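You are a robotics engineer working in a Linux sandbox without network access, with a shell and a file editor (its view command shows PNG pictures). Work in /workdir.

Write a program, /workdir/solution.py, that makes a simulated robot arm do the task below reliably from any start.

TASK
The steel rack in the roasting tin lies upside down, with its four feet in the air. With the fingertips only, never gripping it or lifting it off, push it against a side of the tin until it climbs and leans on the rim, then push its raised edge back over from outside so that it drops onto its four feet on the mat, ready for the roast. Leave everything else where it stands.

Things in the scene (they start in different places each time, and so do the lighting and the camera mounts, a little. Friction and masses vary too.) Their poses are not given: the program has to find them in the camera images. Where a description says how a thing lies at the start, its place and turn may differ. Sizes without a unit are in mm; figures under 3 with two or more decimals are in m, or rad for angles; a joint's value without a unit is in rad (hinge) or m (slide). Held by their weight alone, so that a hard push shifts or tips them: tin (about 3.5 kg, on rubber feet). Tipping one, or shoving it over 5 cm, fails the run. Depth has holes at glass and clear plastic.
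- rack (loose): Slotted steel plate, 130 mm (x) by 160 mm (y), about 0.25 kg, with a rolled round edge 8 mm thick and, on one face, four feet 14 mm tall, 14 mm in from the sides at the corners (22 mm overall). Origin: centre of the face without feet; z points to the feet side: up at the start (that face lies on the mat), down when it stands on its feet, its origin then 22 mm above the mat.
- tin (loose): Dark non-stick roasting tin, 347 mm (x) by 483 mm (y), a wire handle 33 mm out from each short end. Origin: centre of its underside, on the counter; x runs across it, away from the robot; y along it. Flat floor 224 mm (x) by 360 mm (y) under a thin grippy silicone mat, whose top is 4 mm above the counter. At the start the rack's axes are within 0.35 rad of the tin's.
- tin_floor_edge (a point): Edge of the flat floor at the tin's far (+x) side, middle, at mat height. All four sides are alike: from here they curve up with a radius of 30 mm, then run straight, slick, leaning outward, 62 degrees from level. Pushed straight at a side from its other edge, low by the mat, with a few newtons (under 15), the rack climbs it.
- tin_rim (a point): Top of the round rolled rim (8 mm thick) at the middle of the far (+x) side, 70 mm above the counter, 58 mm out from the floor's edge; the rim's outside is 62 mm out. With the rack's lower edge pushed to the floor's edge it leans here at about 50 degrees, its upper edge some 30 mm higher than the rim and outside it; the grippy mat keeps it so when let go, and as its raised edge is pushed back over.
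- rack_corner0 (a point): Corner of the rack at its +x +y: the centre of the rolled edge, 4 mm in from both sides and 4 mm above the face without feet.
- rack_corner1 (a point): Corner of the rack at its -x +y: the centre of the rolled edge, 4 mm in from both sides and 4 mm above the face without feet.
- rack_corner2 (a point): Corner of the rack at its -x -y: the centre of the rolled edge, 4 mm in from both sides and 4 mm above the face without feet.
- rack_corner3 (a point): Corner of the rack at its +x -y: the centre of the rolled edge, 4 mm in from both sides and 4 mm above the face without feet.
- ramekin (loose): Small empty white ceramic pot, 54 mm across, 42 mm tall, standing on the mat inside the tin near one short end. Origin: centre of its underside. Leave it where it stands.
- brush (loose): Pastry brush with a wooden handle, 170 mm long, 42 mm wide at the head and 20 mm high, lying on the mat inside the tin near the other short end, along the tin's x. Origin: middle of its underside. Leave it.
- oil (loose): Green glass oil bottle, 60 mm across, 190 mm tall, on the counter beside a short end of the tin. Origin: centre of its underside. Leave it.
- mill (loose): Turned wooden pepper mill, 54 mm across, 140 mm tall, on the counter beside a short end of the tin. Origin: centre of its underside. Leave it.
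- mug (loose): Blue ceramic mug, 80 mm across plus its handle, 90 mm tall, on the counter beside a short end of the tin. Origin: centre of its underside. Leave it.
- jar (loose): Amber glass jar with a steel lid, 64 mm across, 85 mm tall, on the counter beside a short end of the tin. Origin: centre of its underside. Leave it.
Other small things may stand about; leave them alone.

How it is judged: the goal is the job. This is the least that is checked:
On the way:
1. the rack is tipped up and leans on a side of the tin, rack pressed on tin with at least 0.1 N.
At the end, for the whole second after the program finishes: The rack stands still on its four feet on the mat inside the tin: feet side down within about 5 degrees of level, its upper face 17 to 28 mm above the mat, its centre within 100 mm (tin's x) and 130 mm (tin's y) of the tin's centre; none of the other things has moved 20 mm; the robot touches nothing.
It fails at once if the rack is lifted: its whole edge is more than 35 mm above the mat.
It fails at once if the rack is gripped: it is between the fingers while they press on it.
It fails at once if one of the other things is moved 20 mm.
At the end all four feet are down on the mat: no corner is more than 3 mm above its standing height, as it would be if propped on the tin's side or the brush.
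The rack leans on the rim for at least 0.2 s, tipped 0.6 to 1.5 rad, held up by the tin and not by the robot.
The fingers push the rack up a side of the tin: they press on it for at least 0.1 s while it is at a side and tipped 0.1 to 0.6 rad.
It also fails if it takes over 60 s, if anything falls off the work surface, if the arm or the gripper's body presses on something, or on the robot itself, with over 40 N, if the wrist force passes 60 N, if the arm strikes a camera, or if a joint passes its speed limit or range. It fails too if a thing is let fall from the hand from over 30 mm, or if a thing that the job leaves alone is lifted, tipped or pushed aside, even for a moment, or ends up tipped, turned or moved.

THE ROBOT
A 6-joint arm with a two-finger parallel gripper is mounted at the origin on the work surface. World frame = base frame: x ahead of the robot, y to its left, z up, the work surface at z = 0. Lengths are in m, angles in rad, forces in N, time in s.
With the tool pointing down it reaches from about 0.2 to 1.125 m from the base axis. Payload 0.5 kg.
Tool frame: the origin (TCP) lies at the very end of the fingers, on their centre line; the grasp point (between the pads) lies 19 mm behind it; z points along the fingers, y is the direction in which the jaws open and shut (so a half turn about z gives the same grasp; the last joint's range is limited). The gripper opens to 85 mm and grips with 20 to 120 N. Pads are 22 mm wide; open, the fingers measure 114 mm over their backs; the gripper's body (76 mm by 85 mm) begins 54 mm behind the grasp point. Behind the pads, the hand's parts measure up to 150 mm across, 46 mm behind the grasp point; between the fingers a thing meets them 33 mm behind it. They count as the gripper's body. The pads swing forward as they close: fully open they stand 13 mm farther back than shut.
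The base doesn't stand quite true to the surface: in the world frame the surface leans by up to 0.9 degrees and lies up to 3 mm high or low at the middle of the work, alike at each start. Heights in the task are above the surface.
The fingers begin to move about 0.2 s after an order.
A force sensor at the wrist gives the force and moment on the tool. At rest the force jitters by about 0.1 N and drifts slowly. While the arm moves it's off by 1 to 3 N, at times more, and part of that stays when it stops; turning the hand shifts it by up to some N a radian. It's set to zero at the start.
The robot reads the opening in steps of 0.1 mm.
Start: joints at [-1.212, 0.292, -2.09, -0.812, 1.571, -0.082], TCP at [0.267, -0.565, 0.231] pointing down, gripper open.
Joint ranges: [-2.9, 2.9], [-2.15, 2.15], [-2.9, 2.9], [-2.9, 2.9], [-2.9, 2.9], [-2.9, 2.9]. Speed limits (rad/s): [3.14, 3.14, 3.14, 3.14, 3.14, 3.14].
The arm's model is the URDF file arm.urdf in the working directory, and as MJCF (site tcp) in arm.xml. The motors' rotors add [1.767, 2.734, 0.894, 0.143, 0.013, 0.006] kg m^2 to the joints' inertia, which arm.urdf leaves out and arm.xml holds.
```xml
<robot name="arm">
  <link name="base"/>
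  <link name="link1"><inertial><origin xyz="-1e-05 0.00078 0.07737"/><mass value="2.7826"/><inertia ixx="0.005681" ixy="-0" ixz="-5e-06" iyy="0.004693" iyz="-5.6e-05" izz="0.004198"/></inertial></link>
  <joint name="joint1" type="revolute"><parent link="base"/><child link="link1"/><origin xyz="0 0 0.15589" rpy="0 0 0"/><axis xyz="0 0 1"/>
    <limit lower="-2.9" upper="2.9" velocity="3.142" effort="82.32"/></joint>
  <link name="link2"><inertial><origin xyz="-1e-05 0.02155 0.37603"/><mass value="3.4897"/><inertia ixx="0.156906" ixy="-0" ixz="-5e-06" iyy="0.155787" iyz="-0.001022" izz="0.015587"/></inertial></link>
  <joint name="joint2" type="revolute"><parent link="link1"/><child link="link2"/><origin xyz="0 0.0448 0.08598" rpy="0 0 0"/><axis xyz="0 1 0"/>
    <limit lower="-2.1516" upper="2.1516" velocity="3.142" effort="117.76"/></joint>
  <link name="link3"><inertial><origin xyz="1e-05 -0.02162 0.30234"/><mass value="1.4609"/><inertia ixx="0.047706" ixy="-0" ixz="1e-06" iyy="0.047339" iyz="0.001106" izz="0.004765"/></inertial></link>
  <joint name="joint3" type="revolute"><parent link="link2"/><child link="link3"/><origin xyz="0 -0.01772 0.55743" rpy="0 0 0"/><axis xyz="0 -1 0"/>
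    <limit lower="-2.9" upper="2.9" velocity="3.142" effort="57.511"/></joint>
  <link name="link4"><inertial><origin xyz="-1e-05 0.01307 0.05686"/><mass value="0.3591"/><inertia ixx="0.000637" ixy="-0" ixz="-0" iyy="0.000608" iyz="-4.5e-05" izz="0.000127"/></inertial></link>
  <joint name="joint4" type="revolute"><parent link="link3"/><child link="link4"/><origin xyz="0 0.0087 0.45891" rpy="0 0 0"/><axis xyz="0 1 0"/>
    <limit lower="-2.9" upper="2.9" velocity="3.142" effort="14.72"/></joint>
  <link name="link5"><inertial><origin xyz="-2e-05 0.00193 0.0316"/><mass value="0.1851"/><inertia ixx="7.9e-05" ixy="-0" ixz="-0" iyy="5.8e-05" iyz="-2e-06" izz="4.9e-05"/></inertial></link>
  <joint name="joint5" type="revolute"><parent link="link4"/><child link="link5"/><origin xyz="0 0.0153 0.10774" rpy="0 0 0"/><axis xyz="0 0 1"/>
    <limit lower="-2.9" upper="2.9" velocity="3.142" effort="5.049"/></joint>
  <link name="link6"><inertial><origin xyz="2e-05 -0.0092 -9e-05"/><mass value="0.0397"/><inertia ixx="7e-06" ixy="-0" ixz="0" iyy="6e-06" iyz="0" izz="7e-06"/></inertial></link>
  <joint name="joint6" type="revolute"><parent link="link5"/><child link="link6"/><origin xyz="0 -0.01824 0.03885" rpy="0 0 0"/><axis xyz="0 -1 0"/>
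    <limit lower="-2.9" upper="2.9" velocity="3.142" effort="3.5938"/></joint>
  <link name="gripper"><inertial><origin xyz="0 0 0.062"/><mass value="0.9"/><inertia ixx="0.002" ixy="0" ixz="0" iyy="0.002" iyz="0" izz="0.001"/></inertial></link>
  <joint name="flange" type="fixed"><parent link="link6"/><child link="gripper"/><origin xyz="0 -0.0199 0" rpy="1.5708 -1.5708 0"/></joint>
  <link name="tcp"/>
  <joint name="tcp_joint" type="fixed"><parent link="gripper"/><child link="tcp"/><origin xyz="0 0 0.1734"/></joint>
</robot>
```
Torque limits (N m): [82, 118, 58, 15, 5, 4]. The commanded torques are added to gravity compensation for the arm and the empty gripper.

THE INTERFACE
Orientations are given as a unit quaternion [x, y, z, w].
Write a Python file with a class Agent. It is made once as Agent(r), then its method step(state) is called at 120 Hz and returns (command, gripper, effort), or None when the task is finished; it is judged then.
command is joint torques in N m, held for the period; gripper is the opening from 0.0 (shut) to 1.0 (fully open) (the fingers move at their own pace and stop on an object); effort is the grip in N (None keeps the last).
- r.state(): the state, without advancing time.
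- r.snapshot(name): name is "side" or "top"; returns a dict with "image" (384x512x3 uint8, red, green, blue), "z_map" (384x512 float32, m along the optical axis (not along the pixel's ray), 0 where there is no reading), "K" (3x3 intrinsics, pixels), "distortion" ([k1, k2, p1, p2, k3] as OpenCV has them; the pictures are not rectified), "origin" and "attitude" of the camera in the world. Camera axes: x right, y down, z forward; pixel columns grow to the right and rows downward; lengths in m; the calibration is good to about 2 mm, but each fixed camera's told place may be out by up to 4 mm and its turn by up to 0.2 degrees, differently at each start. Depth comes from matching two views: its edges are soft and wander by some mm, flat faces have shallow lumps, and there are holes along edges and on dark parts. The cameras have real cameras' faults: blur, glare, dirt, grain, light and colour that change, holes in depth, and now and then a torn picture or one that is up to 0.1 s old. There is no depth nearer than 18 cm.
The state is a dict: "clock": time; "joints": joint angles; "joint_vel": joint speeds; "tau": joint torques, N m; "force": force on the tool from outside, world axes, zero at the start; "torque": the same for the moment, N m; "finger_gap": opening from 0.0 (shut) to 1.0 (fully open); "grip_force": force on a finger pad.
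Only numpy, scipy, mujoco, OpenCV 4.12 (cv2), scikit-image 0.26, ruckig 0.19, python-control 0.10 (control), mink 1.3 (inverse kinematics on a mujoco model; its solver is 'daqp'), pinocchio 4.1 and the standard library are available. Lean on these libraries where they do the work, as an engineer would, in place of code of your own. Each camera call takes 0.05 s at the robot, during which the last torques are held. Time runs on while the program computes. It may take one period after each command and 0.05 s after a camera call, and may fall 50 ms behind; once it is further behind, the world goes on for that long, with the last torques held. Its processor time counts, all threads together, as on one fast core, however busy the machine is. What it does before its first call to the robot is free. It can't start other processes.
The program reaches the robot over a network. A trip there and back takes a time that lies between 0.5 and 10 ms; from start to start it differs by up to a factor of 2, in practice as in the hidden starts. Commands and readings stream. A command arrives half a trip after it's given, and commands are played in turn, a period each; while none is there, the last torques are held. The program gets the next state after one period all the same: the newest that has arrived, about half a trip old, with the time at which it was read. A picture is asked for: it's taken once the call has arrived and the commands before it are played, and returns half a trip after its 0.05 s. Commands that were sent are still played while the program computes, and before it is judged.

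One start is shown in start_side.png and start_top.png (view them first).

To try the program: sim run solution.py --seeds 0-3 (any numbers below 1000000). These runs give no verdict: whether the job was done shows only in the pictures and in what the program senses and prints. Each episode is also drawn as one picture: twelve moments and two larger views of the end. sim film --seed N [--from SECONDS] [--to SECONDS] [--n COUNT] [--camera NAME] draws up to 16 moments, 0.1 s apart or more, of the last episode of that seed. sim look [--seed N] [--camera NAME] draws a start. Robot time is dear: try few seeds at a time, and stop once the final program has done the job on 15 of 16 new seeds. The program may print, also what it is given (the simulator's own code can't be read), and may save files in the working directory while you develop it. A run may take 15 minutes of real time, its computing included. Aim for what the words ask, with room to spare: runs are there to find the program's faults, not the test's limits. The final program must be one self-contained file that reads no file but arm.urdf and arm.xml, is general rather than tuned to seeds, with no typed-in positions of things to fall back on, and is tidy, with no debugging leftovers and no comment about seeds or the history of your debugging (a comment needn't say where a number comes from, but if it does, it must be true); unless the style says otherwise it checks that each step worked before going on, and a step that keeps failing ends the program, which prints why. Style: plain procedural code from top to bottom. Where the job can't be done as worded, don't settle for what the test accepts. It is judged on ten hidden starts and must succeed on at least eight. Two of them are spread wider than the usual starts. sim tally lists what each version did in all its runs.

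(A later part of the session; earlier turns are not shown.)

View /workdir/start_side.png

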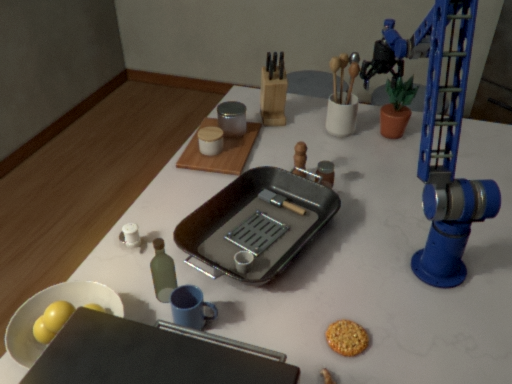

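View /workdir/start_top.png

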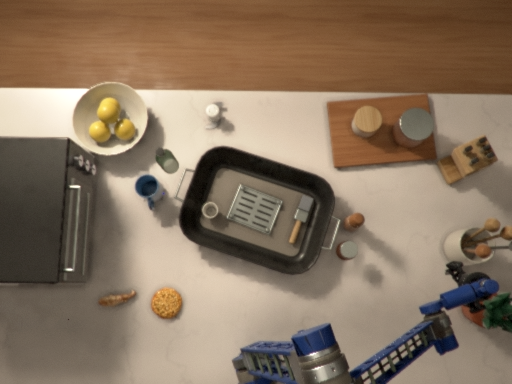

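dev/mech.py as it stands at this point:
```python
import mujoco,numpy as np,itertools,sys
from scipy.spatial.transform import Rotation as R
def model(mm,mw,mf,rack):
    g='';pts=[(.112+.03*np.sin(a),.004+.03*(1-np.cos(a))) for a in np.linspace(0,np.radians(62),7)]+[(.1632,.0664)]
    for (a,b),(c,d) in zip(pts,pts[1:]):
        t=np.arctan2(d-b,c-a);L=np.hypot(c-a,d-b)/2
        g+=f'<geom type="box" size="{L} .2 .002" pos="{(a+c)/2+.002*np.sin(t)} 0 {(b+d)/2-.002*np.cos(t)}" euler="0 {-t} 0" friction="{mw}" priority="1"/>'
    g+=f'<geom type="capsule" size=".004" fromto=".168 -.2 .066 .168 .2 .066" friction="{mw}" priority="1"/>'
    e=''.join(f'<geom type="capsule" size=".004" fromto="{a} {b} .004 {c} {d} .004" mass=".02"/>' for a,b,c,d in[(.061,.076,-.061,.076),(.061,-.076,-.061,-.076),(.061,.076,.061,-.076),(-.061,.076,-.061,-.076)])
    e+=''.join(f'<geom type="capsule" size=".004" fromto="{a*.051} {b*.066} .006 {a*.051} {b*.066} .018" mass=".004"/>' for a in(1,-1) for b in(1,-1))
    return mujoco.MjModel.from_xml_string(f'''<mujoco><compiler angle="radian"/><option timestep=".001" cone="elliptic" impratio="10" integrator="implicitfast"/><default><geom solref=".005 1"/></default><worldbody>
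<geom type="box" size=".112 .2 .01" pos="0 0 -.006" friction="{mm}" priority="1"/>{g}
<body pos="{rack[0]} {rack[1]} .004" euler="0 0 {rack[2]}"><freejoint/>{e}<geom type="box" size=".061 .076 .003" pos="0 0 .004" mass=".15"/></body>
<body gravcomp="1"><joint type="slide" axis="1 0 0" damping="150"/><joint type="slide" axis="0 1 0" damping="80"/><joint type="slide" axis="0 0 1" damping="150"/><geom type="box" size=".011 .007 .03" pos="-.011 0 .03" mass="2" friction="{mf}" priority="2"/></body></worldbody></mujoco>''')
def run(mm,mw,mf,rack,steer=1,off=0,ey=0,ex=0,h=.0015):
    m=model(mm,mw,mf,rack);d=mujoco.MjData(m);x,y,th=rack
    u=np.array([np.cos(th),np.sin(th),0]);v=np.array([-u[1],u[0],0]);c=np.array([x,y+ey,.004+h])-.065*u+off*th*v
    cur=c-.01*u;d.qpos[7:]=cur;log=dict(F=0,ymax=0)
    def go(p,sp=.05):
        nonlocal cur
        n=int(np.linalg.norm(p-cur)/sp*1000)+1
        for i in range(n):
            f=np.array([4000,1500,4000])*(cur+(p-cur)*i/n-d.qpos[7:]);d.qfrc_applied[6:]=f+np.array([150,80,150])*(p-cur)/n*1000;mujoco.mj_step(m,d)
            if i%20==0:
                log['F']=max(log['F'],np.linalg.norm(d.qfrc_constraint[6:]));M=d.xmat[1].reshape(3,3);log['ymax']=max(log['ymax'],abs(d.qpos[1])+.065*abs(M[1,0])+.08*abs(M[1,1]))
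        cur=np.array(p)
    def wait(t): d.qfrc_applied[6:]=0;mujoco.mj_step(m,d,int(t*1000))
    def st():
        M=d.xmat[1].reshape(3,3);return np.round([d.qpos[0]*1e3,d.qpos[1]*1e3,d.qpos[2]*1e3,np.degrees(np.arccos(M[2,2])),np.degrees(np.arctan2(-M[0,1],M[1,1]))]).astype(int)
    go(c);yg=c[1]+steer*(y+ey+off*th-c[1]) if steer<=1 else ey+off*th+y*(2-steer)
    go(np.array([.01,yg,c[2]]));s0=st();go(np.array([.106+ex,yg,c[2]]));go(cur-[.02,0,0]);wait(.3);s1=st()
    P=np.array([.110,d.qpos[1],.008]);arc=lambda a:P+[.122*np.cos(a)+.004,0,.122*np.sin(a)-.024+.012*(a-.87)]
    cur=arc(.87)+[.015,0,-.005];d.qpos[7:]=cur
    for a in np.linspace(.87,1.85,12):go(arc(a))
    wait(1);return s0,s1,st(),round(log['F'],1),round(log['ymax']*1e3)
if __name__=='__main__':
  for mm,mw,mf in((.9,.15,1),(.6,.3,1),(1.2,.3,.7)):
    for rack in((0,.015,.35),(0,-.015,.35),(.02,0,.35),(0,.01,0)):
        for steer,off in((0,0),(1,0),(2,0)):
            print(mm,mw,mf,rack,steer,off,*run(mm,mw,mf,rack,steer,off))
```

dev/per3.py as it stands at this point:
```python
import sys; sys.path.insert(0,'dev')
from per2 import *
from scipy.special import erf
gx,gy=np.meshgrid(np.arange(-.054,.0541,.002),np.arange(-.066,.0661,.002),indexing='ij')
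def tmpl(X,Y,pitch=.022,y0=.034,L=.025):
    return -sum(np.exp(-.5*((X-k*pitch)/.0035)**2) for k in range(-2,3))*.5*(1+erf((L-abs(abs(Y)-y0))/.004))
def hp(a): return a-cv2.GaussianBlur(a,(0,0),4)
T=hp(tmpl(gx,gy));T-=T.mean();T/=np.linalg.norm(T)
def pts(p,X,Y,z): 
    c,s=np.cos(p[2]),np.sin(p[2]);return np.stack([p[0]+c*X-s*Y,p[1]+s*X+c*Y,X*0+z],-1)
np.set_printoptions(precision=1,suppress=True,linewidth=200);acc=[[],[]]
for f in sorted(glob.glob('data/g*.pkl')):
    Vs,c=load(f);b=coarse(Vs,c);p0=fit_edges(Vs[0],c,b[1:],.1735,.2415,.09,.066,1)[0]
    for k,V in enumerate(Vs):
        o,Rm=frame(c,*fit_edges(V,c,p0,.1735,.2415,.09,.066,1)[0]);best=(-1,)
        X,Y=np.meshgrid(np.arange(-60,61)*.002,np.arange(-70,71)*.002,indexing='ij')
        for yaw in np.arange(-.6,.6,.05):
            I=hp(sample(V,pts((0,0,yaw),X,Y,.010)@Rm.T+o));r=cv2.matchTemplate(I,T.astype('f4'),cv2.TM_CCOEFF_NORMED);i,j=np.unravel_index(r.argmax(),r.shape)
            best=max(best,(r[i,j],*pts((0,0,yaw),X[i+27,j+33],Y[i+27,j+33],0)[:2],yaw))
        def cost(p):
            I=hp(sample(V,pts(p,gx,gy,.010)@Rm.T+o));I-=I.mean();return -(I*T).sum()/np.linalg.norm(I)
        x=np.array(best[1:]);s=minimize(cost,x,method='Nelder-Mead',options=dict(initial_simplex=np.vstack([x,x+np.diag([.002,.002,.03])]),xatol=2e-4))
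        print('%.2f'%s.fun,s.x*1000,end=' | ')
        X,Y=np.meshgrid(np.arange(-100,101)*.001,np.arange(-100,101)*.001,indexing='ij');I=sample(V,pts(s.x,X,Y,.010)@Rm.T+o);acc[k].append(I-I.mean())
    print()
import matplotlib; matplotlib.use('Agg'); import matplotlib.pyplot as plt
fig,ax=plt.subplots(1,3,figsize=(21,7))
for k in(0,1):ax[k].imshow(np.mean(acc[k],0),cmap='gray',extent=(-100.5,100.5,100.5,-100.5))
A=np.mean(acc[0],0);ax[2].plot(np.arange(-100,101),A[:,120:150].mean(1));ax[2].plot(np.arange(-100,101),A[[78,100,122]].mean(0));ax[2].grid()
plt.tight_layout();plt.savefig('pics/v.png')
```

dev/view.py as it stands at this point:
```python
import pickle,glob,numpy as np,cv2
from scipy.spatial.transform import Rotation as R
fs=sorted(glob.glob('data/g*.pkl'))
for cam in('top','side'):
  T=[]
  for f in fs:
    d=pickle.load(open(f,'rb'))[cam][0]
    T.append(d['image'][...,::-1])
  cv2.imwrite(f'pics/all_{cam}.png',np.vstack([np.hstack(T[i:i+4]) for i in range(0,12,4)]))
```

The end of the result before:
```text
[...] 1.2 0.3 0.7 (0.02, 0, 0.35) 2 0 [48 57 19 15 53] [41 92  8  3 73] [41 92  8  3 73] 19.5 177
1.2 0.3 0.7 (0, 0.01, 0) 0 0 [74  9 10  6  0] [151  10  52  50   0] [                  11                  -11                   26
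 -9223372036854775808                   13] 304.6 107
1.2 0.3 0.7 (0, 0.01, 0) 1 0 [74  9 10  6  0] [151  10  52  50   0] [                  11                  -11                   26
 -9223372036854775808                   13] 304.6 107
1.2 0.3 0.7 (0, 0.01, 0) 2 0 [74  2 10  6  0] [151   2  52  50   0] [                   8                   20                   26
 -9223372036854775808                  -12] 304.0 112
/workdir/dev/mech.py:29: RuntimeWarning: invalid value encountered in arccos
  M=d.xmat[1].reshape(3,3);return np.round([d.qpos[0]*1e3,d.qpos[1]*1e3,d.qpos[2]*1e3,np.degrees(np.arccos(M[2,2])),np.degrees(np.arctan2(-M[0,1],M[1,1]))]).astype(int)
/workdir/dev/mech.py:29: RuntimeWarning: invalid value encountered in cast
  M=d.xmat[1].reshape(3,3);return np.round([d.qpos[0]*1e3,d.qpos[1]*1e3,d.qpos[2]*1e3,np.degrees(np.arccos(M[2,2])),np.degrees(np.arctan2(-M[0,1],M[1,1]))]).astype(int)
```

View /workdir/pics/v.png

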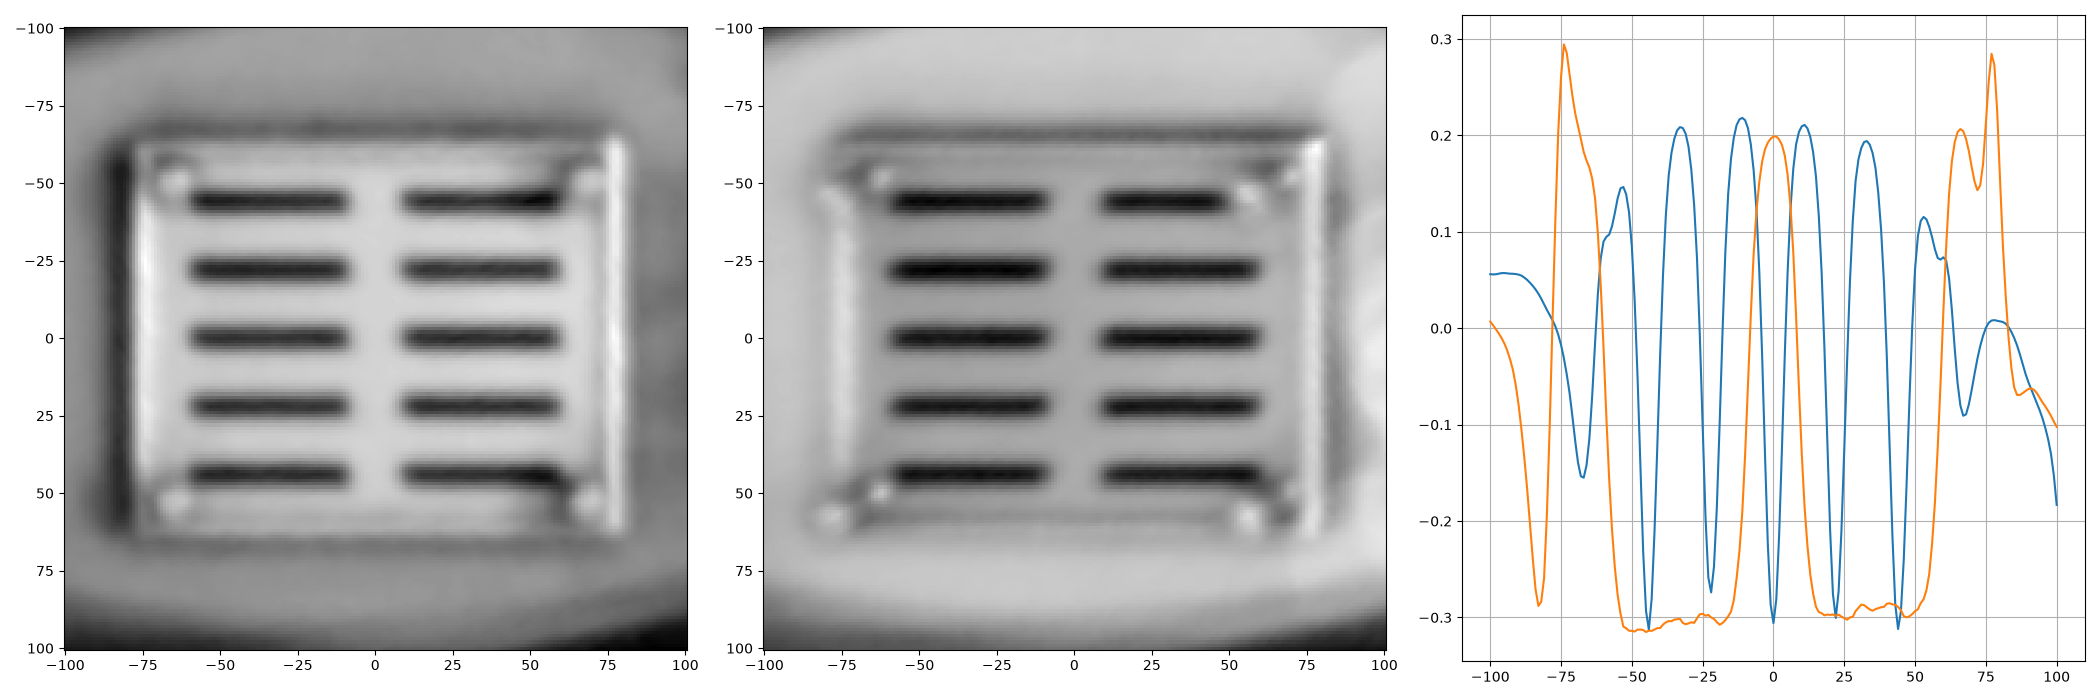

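```bash
cd /workdir; sed -i 's/P+\[.122\*np.cos(a)+.004/P+[.122*np.cos(a)+.026/; s/np.arccos(M\[2,2\])/np.arccos(np.clip(M[2,2],-1,1))/' dev/mech.py; cat > dev/m2.py <<'E'
import sys; sys.path.insert(0,'dev')
from mech import *
from multiprocessing import Pool
J=[(mm,mw,mf,(.03,0,th),st,0,ey) for mm,mw,mf in((.9,.15,1),(1.2,.3,.7),(.7,.1,1.2)) for th in(0,.05,.1,.18) for st in (0,) for ey in(-.015,-.008,0,.008,.015,.025)]
for j,r in zip(J,Pool(4).starmap(run,J)):print(j,*r)
E
python dev/m2.py
```

```text
(0.9, 0.15, 1, (0.03, 0, 0), 0, 0, -0.015) [73  6 15 10  5] [135   4  46  42   4] [131   0  42  38   0] 29.8 107
(0.9, 0.15, 1, (0.03, 0, 0), 0, 0, -0.008) [74  0 11  6  0] [151   0  52  50   0] [ 29   0  26 180   0] 27.2 96
(0.9, 0.15, 1, (0.03, 0, 0), 0, 0, 0) [74  0 11  6  0] [151   0  52  50   0] [ 30   0  26 180   0] 29.2 92
(0.9, 0.15, 1, (0.03, 0, 0), 0, 0, 0.008) [74  0 11  6  0] [151   0  52  50   0] [ 29   0  26 180   0] 27.2 96
(0.9, 0.15, 1, (0.03, 0, 0), 0, 0, 0.015) [73 -6 15 10 -5] [135  -4  46  42  -4] [131   0  42  38   0] 29.8 107
(0.9, 0.15, 1, (0.03, 0, 0), 0, 0, 0.025) [ 67 -15  18  13 -14] [ 94 -61  41  22 -46] [ 94 -61  41  22 -46] 20.1 163
(0.9, 0.15, 1, (0.03, 0, 0.05), 0, 0, -0.015) [71  8 18 13 10] [135   1  46  42   4] [131  -3  42  38   0] 23.0 103
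(0.9, 0.15, 1, (0.03, 0, 0.05), 0, 0, -0.008) [74 -1 13  8  2] [151  -3  52  50   0] [ 30  -3  26 180   0] 24.7 100
(0.9, 0.15, 1, (0.03, 0, 0.05), 0, 0, 0) [74 -3 11  6  0] [151  -3  52  50   0] [ 29  -3  26 180   0] 28.4 96
(0.9, 0.15, 1, (0.03, 0, 0.05), 0, 0, 0.008) [74 -3 11  6  0] [151  -3  52  50   0] [ 30  -3  26 180   0] 24.8 91
(0.9, 0.15, 1, (0.03, 0, 0.05), 0, 0, 0.015) [74 -3 11  6  0] [135  -6  46  42  -3] [132  -3  43  38   0] 24.6 109
(0.9, 0.15, 1, (0.03, 0, 0.05), 0, 0, 0.025) [ 69 -15  17  12 -11] [102 -59  43  24 -41] [102 -57  42  23 -40] 20.9 161
(0.9, 0.15, 1, (0.03, 0, 0.1), 0, 0, -0.015) [68 13 21 15 18] [96 62 41 22 49] [90 62 40 21 49] 20.0 162
(0.9, 0.15, 1, (0.03, 0, 0.1), 0, 0, -0.008) [73  2 17 12  8] [151  -6  52  50   0] [ 30  -6  26 180   0] 26.0 103
(0.9, 0.15, 1, (0.03, 0, 0.1), 0, 0, 0) [74 -6 11  6  0] [151  -6  52  50   0] [ 29  -6  26 180   0] 29.4 100
(0.9, 0.15, 1, (0.03, 0, 0.1), 0, 0, 0.008) [74 -6 10  6  0] [151  -6  52  50   0] [ 29  -6  26 180   0] 28.3 96
(0.9, 0.15, 1, (0.03, 0, 0.1), 0, 0, 0.015) [74 -6 11  6  0] [135  -9  46  42  -3] [132  -6  43  38   0] 24.1 112
(0.9, 0.15, 1, (0.03, 0, 0.1), 0, 0, 0.025) [73 -9 12  8 -3] [130 -15  47  44 -10] [122  -5  39  34   0] 19.7 115
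(0.9, 0.15, 1, (0.03, 0, 0.18), 0, 0, -0.015) [61 19 23 17 28] [73 64 36 20 57] [73 64 36 25 56] 19.0 162
(0.9, 0.15, 1, (0.03, 0, 0.18), 0, 0, -0.008) [67 13 24 18 23] [92 64 41 23 53] [92 64 40 22 54] 19.7 163
(0.9, 0.15, 1, (0.03, 0, 0.18), 0, 0, 0) [74 -6 15 11  5] [151 -11  52  50   0] [ 29 -11  26 180   0] 28.1 105
(0.9, 0.15, 1, (0.03, 0, 0.18), 0, 0, 0.008) [ 74 -11  11   6   0] [151 -11  52  50   0] [ 30 -11  26 180   0] 28.1 102
(0.9, 0.15, 1, (0.03, 0, 0.18), 0, 0, 0.015) [ 74 -10  10   6   0] [135 -13  45  42  -3] [133 -10  43  39   0] 27.1 116
(0.9, 0.15, 1, (0.03, 0, 0.18), 0, 0, 0.025) [ 74 -10  11   6  -1] [131 -18  47  44  -9] [122  -8  39  34   0] 21.2 119
(1.2, 0.3, 0.7, (0.03, 0, 0), 0, 0, -0.015) [73  6 15 10  6] [135   3  46  42   4] [131   0  42  38   0] 27.9 105
(1.2, 0.3, 0.7, (0.03, 0, 0), 0, 0, -0.008) [74  2 12  7  2] [151   0  52  50   0] [ 29   0  26 180   0] 30.1 94
(1.2, 0.3, 0.7, (0.03, 0, 0), 0, 0, 0) [74  0 10  6  0] [151   0  52  50   0] [ 29   0  26 180   0] 32.2 88
(1.2, 0.3, 0.7, (0.03, 0, 0), 0, 0, 0.008) [74 -2 12  7 -2] [151   0  52  50   0] [ 29   0  26 180   0] 30.1 94
(1.2, 0.3, 0.7, (0.03, 0, 0), 0, 0, 0.015) [73 -6 15 10 -6] [135  -3  46  42  -4] [131   0  42  38   0] 27.9 105
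(1.2, 0.3, 0.7, (0.03, 0, 0), 0, 0, 0.025) [ 69 -12  17  12 -11] [104 -56  43  24 -40] [104 -55  43  23 -39] 22.5 159
(1.2, 0.3, 0.7, (0.03, 0, 0.05), 0, 0, -0.015) [71  7 17 12  9] [134   2  47  43   6] [129  -3  42  37   0] 24.8 103
(1.2, 0.3, 0.7, (0.03, 0, 0.05), 0, 0, -0.008) [73  2 14 10  4] [151  -3  52  50   0] [ 29  -3  26 180   0] 31.8 98
(1.2, 0.3, 0.7, (0.03, 0, 0.05), 0, 0, 0) [74 -1 11  7  1] [151  -2  52  50   0] [ 29  -2  26 180   0] 35.2 94
(1.2, 0.3, 0.7, (0.03, 0, 0.05), 0, 0, 0.008) [74 -2 10  6  0] [151  -2  52  50   0] [ 29  -2  26 180   0] 29.9 89
(1.2, 0.3, 0.7, (0.03, 0, 0.05), 0, 0, 0.015) [74 -2 10  6  0] [139  -2  45  41   0] [ 10  -2  26 180   0] 29.4 100
(1.2, 0.3, 0.7, (0.03, 0, 0.05), 0, 0, 0.025) [ 70 -12  16  11  -9] [118 -47  46  26 -31] [117 -43  45  26 -29] 21.9 150
(1.2, 0.3, 0.7, (0.03, 0, 0.1), 0, 0, -0.015) [68 11 20 15 15] [108  56  44  24  42] [107  51  43  24  39] 22.4 158
(1.2, 0.3, 0.7, (0.03, 0, 0.1), 0, 0, -0.008) [72  4 17 13  9] [151  -5  52  50   0] [ 29  -5  26 180   0] 32.5 102
(1.2, 0.3, 0.7, (0.03, 0, 0.1), 0, 0, 0) [74 -2 13  8  3] [151  -5  52  50   0] [ 29  -5  26 180   0] 34.3 97
(1.2, 0.3, 0.7, (0.03, 0, 0.1), 0, 0, 0.008) [74 -4 10  6  0] [151  -4  52  50   0] [ 29  -4  26 180   0] 32.7 94
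(1.2, 0.3, 0.7, (0.03, 0, 0.1), 0, 0, 0.015) [74 -4 10  6  0] [143  -4  48  44   0] [ 17  -4  26 180   0] 26.2 97
(1.2, 0.3, 0.7, (0.03, 0, 0.1), 0, 0, 0.025) [73 -5 11  6 -1] [131 -16  49  42 -12] [120  -2  39  34   0] 24.9 115
(1.2, 0.3, 0.7, (0.03, 0, 0.18), 0, 0, -0.015) [62 16 22 17 26] [78 63 38 21 54] [78 63 37 20 53] 22.4 163
(1.2, 0.3, 0.7, (0.03, 0, 0.18), 0, 0, -0.008) [68 10 22 17 19] [109  55  44  24  43] [107  48  43  24  39] 27.1 157
(1.2, 0.3, 0.7, (0.03, 0, 0.18), 0, 0, 0) [73  1 18 13  9] [151  -9  52  49   0] [ 29  -9  26 180   0] 32.1 103
(1.2, 0.3, 0.7, (0.03, 0, 0.18), 0, 0, 0.008) [74 -6 12  8  2] [151  -8  52  50   0] [ 29  -8  26 180   0] 32.2 98
(1.2, 0.3, 0.7, (0.03, 0, 0.18), 0, 0, 0.015) [74 -7 10  6  0] [151  -8  52  50   0] [ 29  -8  26 180   0] 30.2 95
(1.2, 0.3, 0.7, (0.03, 0, 0.18), 0, 0, 0.025) [74 -7 10  6  0] [132 -18  49  42 -11] [123  -6  40  35   0] 27.2 117
(0.7, 0.1, 1.2, (0.03, 0, 0), 0, 0, -0.015) [74  0 11  6  0] [138   0  45  41   0] [  4   0  26 180   0] 20.5 101
(0.7, 0.1, 1.2, (0.03, 0, 0), 0, 0, -0.008) [74  0 11  6  0] [151   0  52  50   0] [ 30   0  26 180   0] 24.5 94
(0.7, 0.1, 1.2, (0.03, 0, 0), 0, 0, 0) [74  0 11  6  0] [151   0  52  50   0] [ 30   0  26 180   0] 24.8 84
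(0.7, 0.1, 1.2, (0.03, 0, 0), 0, 0, 0.008) [74  0 11  6  0] [151   0  52  50   0] [ 30   0  26 180   0] 24.5 94
(0.7, 0.1, 1.2, (0.03, 0, 0), 0, 0, 0.015) [74  0 11  6  0] [138   0  45  41   0] [  4   0  26 180   0] 20.5 101
(0.7, 0.1, 1.2, (0.03, 0, 0), 0, 0, 0.025) [ 68 -13  18  12 -12] [ 90 -58  43  32 -46] [44 25  4  0  5] 17.7 158
(0.7, 0.1, 1.2, (0.03, 0, 0.05), 0, 0, -0.015) [73  4 15 10  6] [138  -3  45  41   0] [  5  -3  26 180   0] 20.8 103
(0.7, 0.1, 1.2, (0.03, 0, 0.05), 0, 0, -0.008) [74 -3 11  6  0] [151  -3  52  50   0] [ 30  -3  26 180   0] 23.9 99
(0.7, 0.1, 1.2, (0.03, 0, 0.05), 0, 0, 0) [74 -3 11  6  0] [151  -3  52  50   0] [ 30  -3  26 180   0] 23.0 95
(0.7, 0.1, 1.2, (0.03, 0, 0.05), 0, 0, 0.008) [74 -3 11  6  0] [151  -3  52  50   0] [ 30  -3  26 180   0] 22.8 88
(0.7, 0.1, 1.2, (0.03, 0, 0.05), 0, 0, 0.015) [74 -3 11  6  0] [138  -3  45  41   0] [  5  -3  26 180   0] 21.4 103
(0.7, 0.1, 1.2, (0.03, 0, 0.05), 0, 0, 0.025) [ 70 -13  16  11  -9] [131 -10  47  43  -8] [120   0  39  34   0] 24.3 114
(0.7, 0.1, 1.2, (0.03, 0, 0.1), 0, 0, -0.015) [69 10 20 15 15] [131  14  48  42  10] [118   0  38  33   0] 30.1 120
(0.7, 0.1, 1.2, (0.03, 0, 0.1), 0, 0, -0.008) [74 -6 11  6  0] [151  -6  52  50   0] [ 30  -6  26 180   0] 21.7 103
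(0.7, 0.1, 1.2, (0.03, 0, 0.1), 0, 0, 0) [74 -6 11  6  0] [151  -6  52  50   0] [ 30  -6  26 180   0] 24.2 99
(0.7, 0.1, 1.2, (0.03, 0, 0.1), 0, 0, 0.008) [74 -6 11  6  0] [151  -6  52  50   0] [ 30  -6  26 180   0] 24.1 94
(0.7, 0.1, 1.2, (0.03, 0, 0.1), 0, 0, 0.015) [74 -6 11  6  0] [138  -6  45  41   0] [  6  -6  26 180   0] 18.8 105
(0.7, 0.1, 1.2, (0.03, 0, 0.1), 0, 0, 0.025) [74 -9 12  8 -2] [132 -11  46  43  -7] [123  -3  40  35   0] 19.9 113
(0.7, 0.1, 1.2, (0.03, 0, 0.18), 0, 0, -0.015) [61 19 23 17 29] [ 30 127   4   0 100] [ 30 127   4   0 100] 5.1 205
(0.7, 0.1, 1.2, (0.03, 0, 0.18), 0, 0, -0.008) [69  9 23 17 19] [134   7  46  40   5] [126  -2  41  36   0] 30.3 118
(0.7, 0.1, 1.2, (0.03, 0, 0.18), 0, 0, 0) [ 74 -11  11   6   0] [151 -11  52  50   0] [ 30 -11  26 180   0] 24.1 105
(0.7, 0.1, 1.2, (0.03, 0, 0.18), 0, 0, 0.008) [ 74 -11  11   6   0] [151 -11  52  50   0] [ 30 -11  26 180   0] 22.8 101
(0.7, 0.1, 1.2, (0.03, 0, 0.18), 0, 0, 0.015) [ 74 -11  11   6   0] [148 -11  50  47   0] [ 24 -11  26 180   0] 17.7 101
(0.7, 0.1, 1.2, (0.03, 0, 0.18), 0, 0, 0.025) [ 74 -11  11   7  -1] [133 -15  46  43  -6] [125  -8  40  36   0] 25.3 117
```

```bash
cd /workdir; cat > solution.py <<'E'
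"""Turn the roasting rack onto its feet with the shut fingertips.

Find the tin and the rack, square the rack to the tin, push it up the far side
until it leans on the rim, then push its raised edge back over. The cameras
check each step. Places are in the tin's frame unless a comment says otherwise.

The steps are generators: each `yield` hands one period's joint torques to the robot.
"""
from types import SimpleNamespace

import cv2
import mink
import mujoco
import numpy as np
import ruckig
from scipy.optimize import least_squares, minimize
from scipy.spatial.transform import Rotation
from scipy.special import erf

DT = 1 / 120
UP = np.array([0.0, 0.0, 1.0])

# Tin.
MAT_Z = 0.004
FLOOR_HALF = np.array([0.112, 0.180])
RIM_HALF = np.array([0.1695, 0.2375])   # centre line of the rolled rim
RIM_Z = 0.066
ROLL = 0.004                            # radius of the rolled rim and of the rack's edge

# Rack.
RACK_HALF = np.array([0.061, 0.076])    # centre line of the rolled edge
FACE = 0.002                            # slotted face above that centre line
LYING_Z = MAT_Z + ROLL + FACE           # height of the slotted face, feet up
STANDING_Z = LYING_Z + 0.014            # the same, feet down
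FRICTION_RADIUS = 0.085                 # lever arm of the mat's friction on the rack

# Hand.
TIP_HALF = np.array([0.011, 0.007])     # the shut fingertips, seen from above
TIP_LEAN = 0.05                         # lean that makes the pushing edge their lowest point
SKIM = 0.0015                           # their height over the mat while pushing
CLEARANCE = 0.010                       # their distance from the rack on the way down
OVER_TIN = 0.15                         # height that clears the tin and the leaning rack
OVER_ALL = 0.25                         # height that clears the bottles too

SQUARE_ENOUGH = 0.08
TRIES = 3
LAST_START = 50.0                       # no step is begun later than this

# Joint servo: gains per unit of inertia, and the joints' dry and viscous friction.
KP, KD, KI = 350.0, 28.0, 2000.0
DRY = np.zeros(6)
VISCOUS = np.zeros(6)


class Failure(Exception):
    """A step did not work and the job cannot go on."""


# ---------------------------------------------------------------- cameras

def photograph(r, name):
    """Merge three pictures, which takes out grain and a torn frame."""
    shots = [r.snapshot(name) for _ in range(3)]
    grey = np.median([s["image"].mean(axis=2, dtype=np.float32) for s in shots], axis=0)
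    last = shots[-1]
    return SimpleNamespace(
        grey=grey, log=np.log(grey + 8), depths=[s["z_map"] for s in shots],
        K=last["K"], distortion=last["distortion"], origin=last["origin"],
        R=Rotation.from_quat(last["attitude"]).as_matrix())


def point_cloud(view):
    depth = np.median(view.depths, axis=0)
    v, u = np.nonzero(depth > 0)
    pixels = np.stack([u, v], axis=1).astype(np.float32)[:, None]
    rays = cv2.undistortPoints(pixels, view.K, view.distortion)[:, 0]
    return (np.c_[rays, np.ones(len(u))] * depth[v, u, None]) @ view.R.T + view.origin


def sample(view, image, frame, points):
    """The image's values at a grid of points given in `frame`."""
    cam = points @ (frame.R.T @ view.R) + (frame.origin - view.origin) @ view.R
    x, y = cam[..., 0] / cam[..., 2], cam[..., 1] / cam[..., 2]
    k1, k2, p1, p2, k3 = view.distortion
    r2 = x * x + y * y
    radial = 1 + r2 * (k1 + r2 * (k2 + r2 * k3))
    u = (x * radial + 2 * p1 * x * y + p2 * (r2 + 2 * x * x)) * view.K[0, 0] + view.K[0, 2]
    v = (y * radial + 2 * p2 * x * y + p1 * (r2 + 2 * y * y)) * view.K[1, 1] + view.K[1, 2]
    return cv2.remap(image, u.astype(np.float32), v.astype(np.float32), cv2.INTER_LINEAR,
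                     borderMode=cv2.BORDER_REPLICATE)


def fit_counter(cloud):
    """The counter as z = a x + b y + c in the world; returns (a, b, c)."""
    points = cloud[(abs(cloud[:, 2]) < 0.03) & (np.hypot(cloud[:, 0], cloud[:, 1]) < 1.0)][::3]
    rows = np.c_[points[:, :2], np.ones(len(points))]
    keep = np.ones(len(points), bool)
    for tolerance in (0.015, 0.010, 0.008, 0.007, 0.007):
        plane = np.linalg.lstsq(rows[keep], points[keep, 2], rcond=None)[0]
        keep = abs(rows @ plane - points[:, 2]) < tolerance
    return plane


def tin_frame(pose, slope):
    """Frame of a tin at world (x, y, yaw) on a counter of the given slope."""
    x, y, yaw = pose
    lean = Rotation.from_rotvec([slope[1], -slope[0], 0])
    return SimpleNamespace(origin=np.array([x, y, 0.0]),
                           R=(lean * Rotation.from_euler("z", yaw)).as_matrix())


def search_tin(cloud, counter):
    """Rough world (x, y, yaw) of the tin: a ring of its size at its rim's height."""
    cell, reach = 0.008, 40
    height = cloud[:, 2] - cloud[:, :2] @ counter[:2] - counter[2]
    vote = 1.0 * (abs(height - 0.055) < 0.025) - (height > 0.1)
    bins = [np.arange(-0.3, 1.4, cell), np.arange(-1.1, 1.1, cell)]
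    votes = np.histogram2d(cloud[:, 0], cloud[:, 1], bins, weights=vote)[0]
    counts = np.histogram2d(cloud[:, 0], cloud[:, 1], bins)[0]
    ring_map = (votes / np.maximum(counts, 1)).astype(np.float32)
    grid = np.moveaxis(np.mgrid[-reach:reach + 1, -reach:reach + 1], 0, -1) * cell
    corner, best = 0.08, (-1.0,)
    for yaw in np.arange(-np.pi / 2, np.pi / 2, 0.05):
        beyond = abs(grid @ turn(yaw)) - (RIM_HALF + ROLL - corner)
        outside = np.linalg.norm(np.maximum(beyond, 0), axis=-1) - corner
        ring, near = (outside < 0) & (outside > -0.026), outside < 0.03
        template = np.where(near, ring - ring[near].mean(), 0).astype(np.float32)
        score = cv2.matchTemplate(ring_map, template, cv2.TM_CCORR) / (template ** 2).sum()
        i, j = np.unravel_index(score.argmax(), score.shape)
        best = max(best, (score[i, j], bins[0][i + reach] + cell / 2, bins[1][j + reach] + cell / 2, yaw))
    if best[0] < 0.5:
        raise Failure("the tin is not in the top camera's depth picture")
    return np.array(best[1:])


def straight_sides(half, corner):
    """Points along the straight parts of a rounded rectangle, and their outward normals."""
    points, normals = [], []
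    for axis in (0, 1):
        along = np.arange(corner - half[1 - axis], half[1 - axis] - corner, 0.005)
        for sign in (1, -1):
            normal = sign * np.eye(3)[axis]
            points.append(half[axis] * normal + np.outer(along, np.eye(3)[1 - axis]))
            normals.append(np.tile(normal, (len(along), 1)))
    return np.vstack(points), np.vstack(normals)


def fit_tin(view, pose, slope):
    """Refine the tin's pose on the outlines of its dark rim and its lighter mat."""
    pose = pose.copy()
    for reach in (0.020, 0.008, 0.005):
        frame = tin_frame(pose, slope)
        eye = (view.origin - frame.origin) @ frame.R
        steps = np.arange(-reach, reach, 0.0005)
        rows, offsets = [], []
        for half, corner, z, radius, brighter_outside in (
                (RIM_HALF, 0.085, RIM_Z, ROLL, 1), (FLOOR_HALF - 0.002, 0.03, MAT_Z, 0.0, -1)):
            points, normals = straight_sides(half, corner)
            points = points + z * UP
            slant = ((eye - points) * normals).sum(axis=1) / (eye[2] - z)
            points += normals * (radius * np.hypot(1, slant))[:, None]
            seen = slant < 0.5      # a side that faces the camera more hides these outlines
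            points, normals = points[seen], normals[seen]
            strip = sample(view, view.grey, frame, points[:, None] + normals[:, None] * steps[:, None])
            rise = np.gradient(cv2.GaussianBlur(strip, (0, 0), 3, sigmaY=0.5), axis=1)
            offsets.append(steps[(brighter_outside * rise).argmax(axis=1)])
            rows.append(np.c_[normals[:, :2], np.cross(points, normals)[:, 2]])
        rows, offsets = np.vstack(rows), np.concatenate(offsets)
        fit = least_squares(lambda d: rows @ d - offsets, np.zeros(3), loss="cauchy", f_scale=0.001)
        pose += np.r_[frame.R[:2, :2] @ fit.x[:2], fit.x[2]]
    if np.mean(abs(fit.fun) < 0.0025) < 0.4:
        raise Failure("the tin's outline does not fit the picture")
    return pose


def find_tin(views):
    """The tin's frame in the world, and as each camera sees it with its own mounting error."""
    clouds = [point_cloud(view) for view in views]
    counters = [fit_counter(cloud) for cloud in clouds]
    slope = np.mean(counters, axis=0)[:2]
    top = fit_tin(views[0], search_tin(clouds[0], counters[0]), slope)
    side = fit_tin(views[1], top, slope)
    tin = tin_frame((top + side) / 2, slope)
    tin.as_seen = [tin_frame(top, slope), tin_frame(side, slope)]
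    tin.touched = False
    return tin


def turn(angle):
    return np.array([[np.cos(angle), -np.sin(angle)], [np.sin(angle), np.cos(angle)]])


def plane_grid(half_rows, half_columns):
    x, y = np.mgrid[-half_rows:half_rows + 1, -half_columns:half_columns + 1] * 0.002
    return np.stack([x, y, np.zeros_like(x)], axis=-1)


def detail(patch):
    """The patch without its shading, scaled to unit norm."""
    patch = patch - cv2.GaussianBlur(patch, (0, 0), 4)
    patch -= patch.mean()
    return (patch / (np.linalg.norm(patch) + 1e-9)).astype(np.float32)


def slot_pattern(grid):
    """The rack's two columns of five dark slots, as blurred as the cameras show them."""
    rows = sum(np.exp(-0.5 * ((grid[..., 0] - 0.022 * k) / 0.0035) ** 2) for k in range(-2, 3))
    columns = 1 + erf((0.025 - abs(abs(grid[..., 1]) - 0.034)) / 0.004)
    return detail(-rows * columns)


def rack_axes(yaw, tilt, roll):
    return Rotation.from_euler("ZYX", [yaw, -tilt, roll]).as_matrix()


def resting_planes():
    """(centre of the slotted face, tilt) for the ways the rack can rest in the tin."""
    planes = [(LYING_Z * UP, 0.0), (STANDING_Z * UP, 0.0)]
    for tilt in np.arange(0.15, 1.0, 0.12):
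        on_side = 0.128 + 0.058 * tilt - 2 * RACK_HALF[0] * np.cos(tilt)
        on_rim = RIM_HALF[0] - (RIM_Z - MAT_Z - ROLL) / np.tan(tilt) - 2 * ROLL / np.sin(tilt)
        lower_edge = np.array([max(on_side, on_rim), 0, MAT_Z + ROLL])
        planes.append((lower_edge + rack_axes(0, tilt, 0) @ [RACK_HALF[0], 0, FACE], tilt))
    return planes


def find_rack(views, tin):
    """The rack's pose in the tin, from its slots in both cameras at once."""
    face, area = plane_grid(27, 33), plane_grid(62, 68)
    pattern = slot_pattern(face)

    def patches(grid, pose):
        points = grid @ rack_axes(*pose[3:]).T + pose[:3]
        return [detail(sample(view, view.log, frame, points)) for view, frame in zip(views, tin.as_seen)]

    def mismatch(pose):
        return 1 - np.mean([(patch * pattern).sum() for patch in patches(face, pose)])

    guesses = []
    for centre, tilt in resting_planes():
        best = (-1.0, None)
        for yaw in np.arange(-0.7, 0.71, 0.1) if tilt == 0 else (-0.2, -0.1, 0, 0.1, 0.2):
            maps = [cv2.matchTemplate(patch, pattern, cv2.TM_CCOEFF_NORMED)
                    for patch in patches(area, np.r_[centre, yaw, tilt, 0])]
            score = maps[0] + cv2.dilate(maps[1], np.ones((3, 3)))
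            i, j = np.unravel_index(score.argmax(), score.shape)
            if score[i, j] > best[0]:
                shift = rack_axes(yaw, tilt, 0) @ (area[i, j] - face[0, 0])
                best = (score[i, j], np.r_[centre + shift, yaw, tilt, 0])
        guesses.append(best)
    guesses.sort(key=lambda guess: -guess[0])
    spread = np.vstack([np.zeros(6), np.diag([0.002, 0.002, 0.002, 0.04, 0.04, 0.04])])
    fits = [minimize(mismatch, pose, method="Nelder-Mead",
                     options=dict(initial_simplex=pose + spread, xatol=1e-3, fatol=1e-4, maxfev=250))
            for _, pose in guesses[:2]]
    fit = min(fits, key=lambda f: f.fun)
    if fit.fun > 0.45:
        return None
    axes = rack_axes(*fit.x[3:])
    centre = fit.x[:3] - FACE * axes[:, 2]
    rack = SimpleNamespace(centre=centre, face_z=fit.x[2], yaw=fit.x[3], tilt=fit.x[4], roll=fit.x[5],
                           near_edge=centre - RACK_HALF[0] * axes[:, 0], match=1 - fit.fun)
    print(f"rack: centre {np.round(1000 * centre, 1)} mm, yaw {rack.yaw:.3f}, tilt {rack.tilt:.3f}, "
          f"roll {rack.roll:.3f}, match {rack.match:.2f}")
    return rack


def is_level(rack):
    return np.hypot(rack.tilt, rack.roll) < 0.08


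def is_leaning(rack):
    return rack.tilt > 0.72 and abs(rack.yaw) < 0.2


def is_standing(rack):
    return is_level(rack) and rack.face_z > (LYING_Z + STANDING_Z) / 2


# ---------------------------------------------------------------- arm

def load_arm():
    model = mujoco.MjModel.from_xml_path("arm.xml")
    return SimpleNamespace(
        model=model, data=mujoco.MjData(model), ik=mink.Configuration(model),
        task=mink.FrameTask("tcp", "site", position_cost=1.0, orientation_cost=0.3),
        state=None, q=None, qd=np.zeros(6), integral=np.zeros(6), force=np.zeros(3), p=None, R=None)


def tool_pose(arm):
    """Measured position and rotation of the tool in the world."""
    arm.data.qpos[:] = arm.state["joints"]
    mujoco.mj_kinematics(arm.model, arm.data)
    site = arm.data.site("tcp")
    return site.xpos.copy(), site.xmat.reshape(3, 3).copy()


def take_hold(arm):
    """Start the reference from where the arm is."""
    arm.q, arm.qd = arm.state["joints"].copy(), np.zeros(6)
    arm.ik.update(arm.q)
    arm.p, arm.R = tool_pose(arm)


def servo(arm, p, R):
    """Torques for one period that bring the tool to the world pose (p, R)."""
    arm.task.set_target(mink.SE3.from_rotation_and_translation(mink.SO3.from_matrix(R), p))
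    for _ in range(2):
        arm.ik.integrate_inplace(mink.solve_ik(arm.ik, [arm.task], DT, "daqp", damping=1e-9), DT)
    qd = (arm.ik.q - arm.q) / DT
    qdd = np.clip((qd - arm.qd) / DT, -8, 8)
    error, rate_error = arm.q - arm.state["joints"], arm.qd - arm.state["joint_vel"]
    arm.q, arm.qd, arm.p, arm.R = arm.ik.q, qd, p, R
    arm.integral += KI * DT * error
    arm.force += 0.3 * (arm.state["force"] - arm.force)

    data = arm.data
    data.qpos[:], data.qvel[:] = arm.state["joints"], qd
    mujoco.mj_forward(arm.model, data)
    torque = np.zeros(6)
    mujoco.mj_mulM(arm.model, data, torque, qdd + KP * error + KD * rate_error + arm.integral)
    return torque + DRY * np.tanh(qd / 0.005) + VISCOUS * qd


def hold(arm, seconds):
    for _ in range(round(seconds / DT)):
        yield servo(arm, arm.p, arm.R)


def follow(arm, path, length, speed, limit):
    """Follow path(0..1) -> (p, R); returns False if the force changes by `limit` on the way."""
    generator, plan, out = ruckig.Ruckig(1, DT), ruckig.InputParameter(1), ruckig.OutputParameter(1)
    acceleration = min(6 * speed, 1.2)
    plan.current_position, plan.target_position = [0.0], [length]
    plan.max_velocity, plan.max_acceleration, plan.max_jerk = [speed], [acceleration], [8 * acceleration]
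    free = arm.force.copy()
    while generator.update(plan, out) == ruckig.Result.Working:
        out.pass_to_input(plan)
        yield servo(arm, *path(out.new_position[0] / length))
        if np.linalg.norm(arm.force - free) > limit:
            return False
    yield servo(arm, *path(1.0))
    return True


def tip_pose(arm, tin, place, lean):
    """World pose of the tool with the fingertips' far lower edge at `place`, jaws along the tin."""
    R = tin.R @ Rotation.from_euler("YX", [lean, np.pi]).as_matrix()
    p = tin.origin + tin.R @ place - TIP_HALF[0] * R[:, 0]
    return p, R @ arm.flip


def tip_place(tin, p, R):
    """Where the fingertips' far lower edge is in the tin, for a world pose of the tool."""
    ahead = R[:, 0] * np.sign(R[:, 0] @ tin.R[:, 0])
    return (p + TIP_HALF[0] * ahead - tin.origin) @ tin.R


def slide(arm, tin, place, speed, limit):
    """Move the fingertips straight to `place`; returns False if a force stops them."""
    p0, R0 = arm.p, arm.R
    p1, R1 = tip_pose(arm, tin, np.asarray(place, float), TIP_LEAN)
    twist = Rotation.from_matrix(R1 @ R0.T).as_rotvec()
    length = max(np.linalg.norm(p1 - p0), 0.3 * np.linalg.norm(twist), 1e-4)

    def path(s):
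        return p0 + s * (p1 - p0), Rotation.from_rotvec(s * twist).as_matrix() @ R0

    return (yield from follow(arm, path, length, speed, limit))


def travel(arm, tin, place, speed=0.5):
    """A move through free space."""
    if not (yield from slide(arm, tin, place, speed, 20.0)):
        raise Failure("the hand met something on its way")


# ---------------------------------------------------------------- the job

def look(r, arm, tin):
    """Lift the hand out of the cameras' way and find the rack."""
    here = tip_place(tin, arm.p, arm.R)
    yield from travel(arm, tin, [here[0], here[1], OVER_ALL])
    yield from travel(arm, tin, arm.lookout)
    for _ in range(TRIES):
        yield from hold(arm, 0.25)
        rack = find_rack([photograph(r, "top"), photograph(r, "side")], tin)
        arm.state = r.state()
        take_hold(arm)
        yield from hold(arm, 0.1)
        if rack is not None:
            return rack
    raise Failure("the cameras no longer find the rack")


def come_down(arm, tin, x, y):
    """Bring the fingertips to just above the mat, feeling for its height."""
    yield from travel(arm, tin, [x, y, OVER_ALL])
    yield from travel(arm, tin, [x, y, MAT_Z + 0.014], 0.35)
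    yield from hold(arm, 0.2)
    if (yield from slide(arm, tin, [x, y, MAT_Z - 0.010], 0.012, 3.0)):
        raise Failure("the fingertips did not find the mat")
    rise = tip_place(tin, *tool_pose(arm))[2] - MAT_Z
    print(f"mat felt {1000 * rise:.1f} mm from where it was expected")
    tin.origin = tin.origin + rise * tin.R[:, 2]
    yield from travel(arm, tin, [x, y, MAT_Z + SKIM], 0.02)
    yield from hold(arm, 0.15)


def plan_squaring(rack):
    """Start and end of an off-centre push that leaves the rack square and midway along the tin.

    Tries pushes on a model of sliding without inertia in which the fingertips do not slip.
    """
    side, step = np.sign(rack.yaw), 0.001
    best = (np.inf, None, None)
    for offset in side * np.arange(0.025, 0.0651, 0.01):
        lever = np.array([-RACK_HALF[0] - ROLL, offset])
        start = rack.centre[:2] + turn(rack.yaw) @ lever
        cramped = max(0.0, -FLOOR_HALF[0] - (start[0] - CLEARANCE - 2 * TIP_HALF[0]))
        for heading in side * np.arange(-0.2, 0.81, 0.1):
            direction, yaw = turn(heading)[:, 0], rack.yaw
            for count in range(1, 150):
                arm_x, arm_y = turn(yaw) @ lever
                yaw += step * (arm_x * direction[1] - arm_y * direction[0]) / (FRICTION_RADIUS ** 2 + lever @ lever)
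                if yaw * side <= 0:
                    end = start + count * step * direction
                    centre = end - lever
                    up_the_side = max(0.0, centre[0] + RACK_HALF[0] - FLOOR_HALF[0])
                    cost = abs(centre[1]) + up_the_side + 3 * cramped + 0.2 * count * step + 0.02 * abs(heading)
                    if cost < best[0]:
                        best = (cost, start, end)
                    break
    corner = [0, side * TIP_HALF[1]]    # the fingertips touch with this corner
    return best[1] - corner, best[2] - corner


def square_up(arm, tin, rack):
    start, end = plan_squaring(rack)
    print("squaring push", np.round(1000 * start), np.round(1000 * end))
    z = MAT_Z + SKIM
    yield from come_down(arm, tin, start[0] - CLEARANCE, start[1])
    yield from slide(arm, tin, [*start, z], 0.04, 15.0)
    yield from slide(arm, tin, [*end, z], 0.05, 15.0)
    yield from travel(arm, tin, tip_place(tin, arm.p, arm.R) + [-0.012, 0, 0.002], 0.08)


def push_up_side(arm, tin, rack):
    """Push through the rack's centre until its lower edge is at the floor's edge."""
    y, z = rack.centre[1], MAT_Z + SKIM
    yield from come_down(arm, tin, rack.near_edge[0] - ROLL - CLEARANCE, y)
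    if not (yield from slide(arm, tin, [FLOOR_HALF[0] - ROLL - 0.002, y, z], 0.05, 25.0)):
        print("the push met too much resistance")
    yield from hold(arm, 0.2)
    yield from travel(arm, tin, tip_place(tin, arm.p, arm.R) + [-0.025, 0, 0.004], 0.04)


def push_over(arm, tin, rack):
    """From outside the rim, swing the raised edge about the lower one until it is past upright."""
    pivot, span = np.array([rack.near_edge[0], rack.centre[1], MAT_Z + ROLL]), 2 * RACK_HALF[0]
    first, last = rack.tilt, np.radians(104)

    def place(s):
        # The fingertips rise a little faster than the edge, so their friction never wedges it.
        angle = first + s * (last - first)
        edge = pivot + span * np.array([np.cos(angle), 0, np.sin(angle)])
        return edge + [ROLL + 2 * TIP_HALF[0], 0, -0.022 + 0.010 * s]

    outside = place(0) + [CLEARANCE + 0.005, 0, 0]
    yield from travel(arm, tin, [outside[0], outside[1], OVER_ALL])
    yield from travel(arm, tin, outside, 0.3)
    yield from slide(arm, tin, place(0), 0.04, 12.0)
    if not (yield from follow(arm, lambda s: tip_pose(arm, tin, place(s), TIP_LEAN),
                              span * (last - first), 0.05, 12.0)):
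        print("the raised edge would not swing")
    yield from hold(arm, 0.3)


def job(r, arm):
    views = [photograph(r, "top"), photograph(r, "side")]
    tin = find_tin(views)
    rack = find_rack(views, tin)
    if rack is None:
        raise Failure("the cameras do not find the rack")
    arm.state = r.state()
    take_hold(arm)
    arm.flip = np.eye(3) if arm.R[:, 0] @ tin.R[:, 0] > 0 else np.diag([-1.0, -1.0, 1.0])
    arm.lookout = np.array([0.0, -0.30, OVER_ALL])

    for _ in range(TRIES):
        if abs(rack.yaw) < SQUARE_ENOUGH:
            break
        yield from square_up(arm, tin, rack)
        rack = yield from look(r, arm, tin)
    yield from push_up_side(arm, tin, rack)
    rack = yield from look(r, arm, tin)
    if not is_leaning(rack):
        raise Failure("not leaning")
    yield from push_over(arm, tin, rack)
    rack = yield from look(r, arm, tin)
    print("standing", is_standing(rack))


class Agent:
    def __init__(self, r):
        cv2.setNumThreads(1)
        self.arm = load_arm()
        self.steps = job(r, self.arm)

    def step(self, state):
        self.arm.state = state
        try:
            return next(self.steps), 0.0, 20.0
        except StopIteration:
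            return None
        except Failure as reason:
            print("stopped:", reason)
            return None
E
cat > dev/off.py <<'E'
import sys,pickle,glob,time,numpy as np;sys.path.insert(0,'.')
import solution as S,cv2
cv2.setNumThreads(1)
class Fake:
    def __init__(s,D):s.D={k:list(D[k]) for k in('top','side')}
    def snapshot(s,n):return s.D[n].pop(0)
for f in sorted(glob.glob('data/g*.pkl')):
    D=pickle.load(open(f,'rb'));r=Fake(D);t0=time.process_time()
    V=[S.photograph(r,'top'),S.photograph(r,'side')];tin=S.find_tin(V);t1=time.process_time();k=S.find_rack(V,tin);t2=time.process_time()
    p=S.plan_squaring(k)
    print('   ',np.round((tin.as_seen[1].origin-tin.as_seen[0].origin)*1e3,1),np.round(np.array(p).ravel()*1e3),'%.2f %.2f %.2f'%(t1-t0,t2-t1,time.process_time()-t2))
a=S.load_arm();a.state=D['state'];S.take_hold(a);print(a.p,a.R);t=time.process_time();list(S.hold(a,1));print(time.process_time()-t)
E
OMP_NUM_THREADS=1 python dev/off.py
```

```text
rack: centre [15.6 12.   8.4] mm, yaw 0.139, tilt -0.021, roll 0.008, match 0.93
    [-6.8  4.3  0. ] [-58.  60. -21.  60.] 0.33 0.69 0.05
rack: centre [ 4.6 -2.6  7.4] mm, yaw -0.051, tilt -0.018, roll 0.024, match 0.95
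    [ 6.1 -8.1  0. ] [-64. -57. -51. -57.] 0.38 0.48 0.01
rack: centre [10.7  7.4  8.9] mm, yaw -0.264, tilt -0.004, roll 0.007, match 0.96
    [-1.   3.5  0. ] [-64. -12. -16. -38.] 0.31 0.56 0.05
rack: centre [ 0.6 -1.8  5.4] mm, yaw -0.200, tilt 0.003, roll 0.012, match 0.95
    [ 0.4 -4.7  0. ] [-76. -46. -36. -58.] 0.34 0.49 0.03
rack: centre [2.7 5.3 7.8] mm, yaw -0.183, tilt -0.015, roll 0.013, match 0.96
    [-1.7 -1.9  0. ] [-68. -10. -27. -27.] 0.30 0.53 0.03
rack: centre [-0.9 -3.8  7.4] mm, yaw -0.269, tilt -0.000, roll 0.006, match 0.96
    [1.5 2.  0. ] [-78. -33. -20. -51.] 0.29 0.58 0.04
rack: centre [ 4.5 11.2  8.5] mm, yaw 0.193, tilt -0.020, roll 0.010, match 0.96
    [-1.6  3.3  0. ] [-72.  56. -19.  56.] 0.32 0.56 0.03
rack: centre [20.   4.   7.8] mm, yaw -0.103, tilt -0.004, roll 0.001, match 0.96
    [1.8 0.7 0. ] [-47.  -7. -21. -18.] 0.36 0.65 0.02
rack: centre [ 1.2 -9.2  8. ] mm, yaw -0.194, tilt -0.006, roll 0.010, match 0.97
    [-1.3 -3.4  0. ] [-75. -53. -28. -58.] 0.33 0.60 0.03
rack: centre [11.   2.4  8.5] mm, yaw 0.075, tilt -0.009, roll 0.014, match 0.96
    [-4.6 10.4  0. ] [-59.  55. -40.  55.] 0.32 0.57 0.01
rack: centre [  9.3 -11.8   8. ] mm, yaw 0.206, tilt -0.032, roll 0.011, match 0.94
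    [-2.3  8.3  0. ] [-59.  -8. -14.  17.] 0.27 0.60 0.04
rack: centre [ 0.9 13.5  9. ] mm, yaw -0.217, tilt 0.002, roll 0.012, match 0.96
    [ 9.2 -0.   0. ] [-68.  10. -27. -18.] 0.34 0.54 0.03
[ 0.26638132 -0.56443589  0.23008987] [[ 4.26666504e-01 -9.04408556e-01 -9.26680261e-04]
 [-9.04405091e-01 -4.26667445e-01  2.51438137e-03]
 [-2.66941232e-03 -2.34707963e-04 -9.99996410e-01]]
0.081279992999999
```

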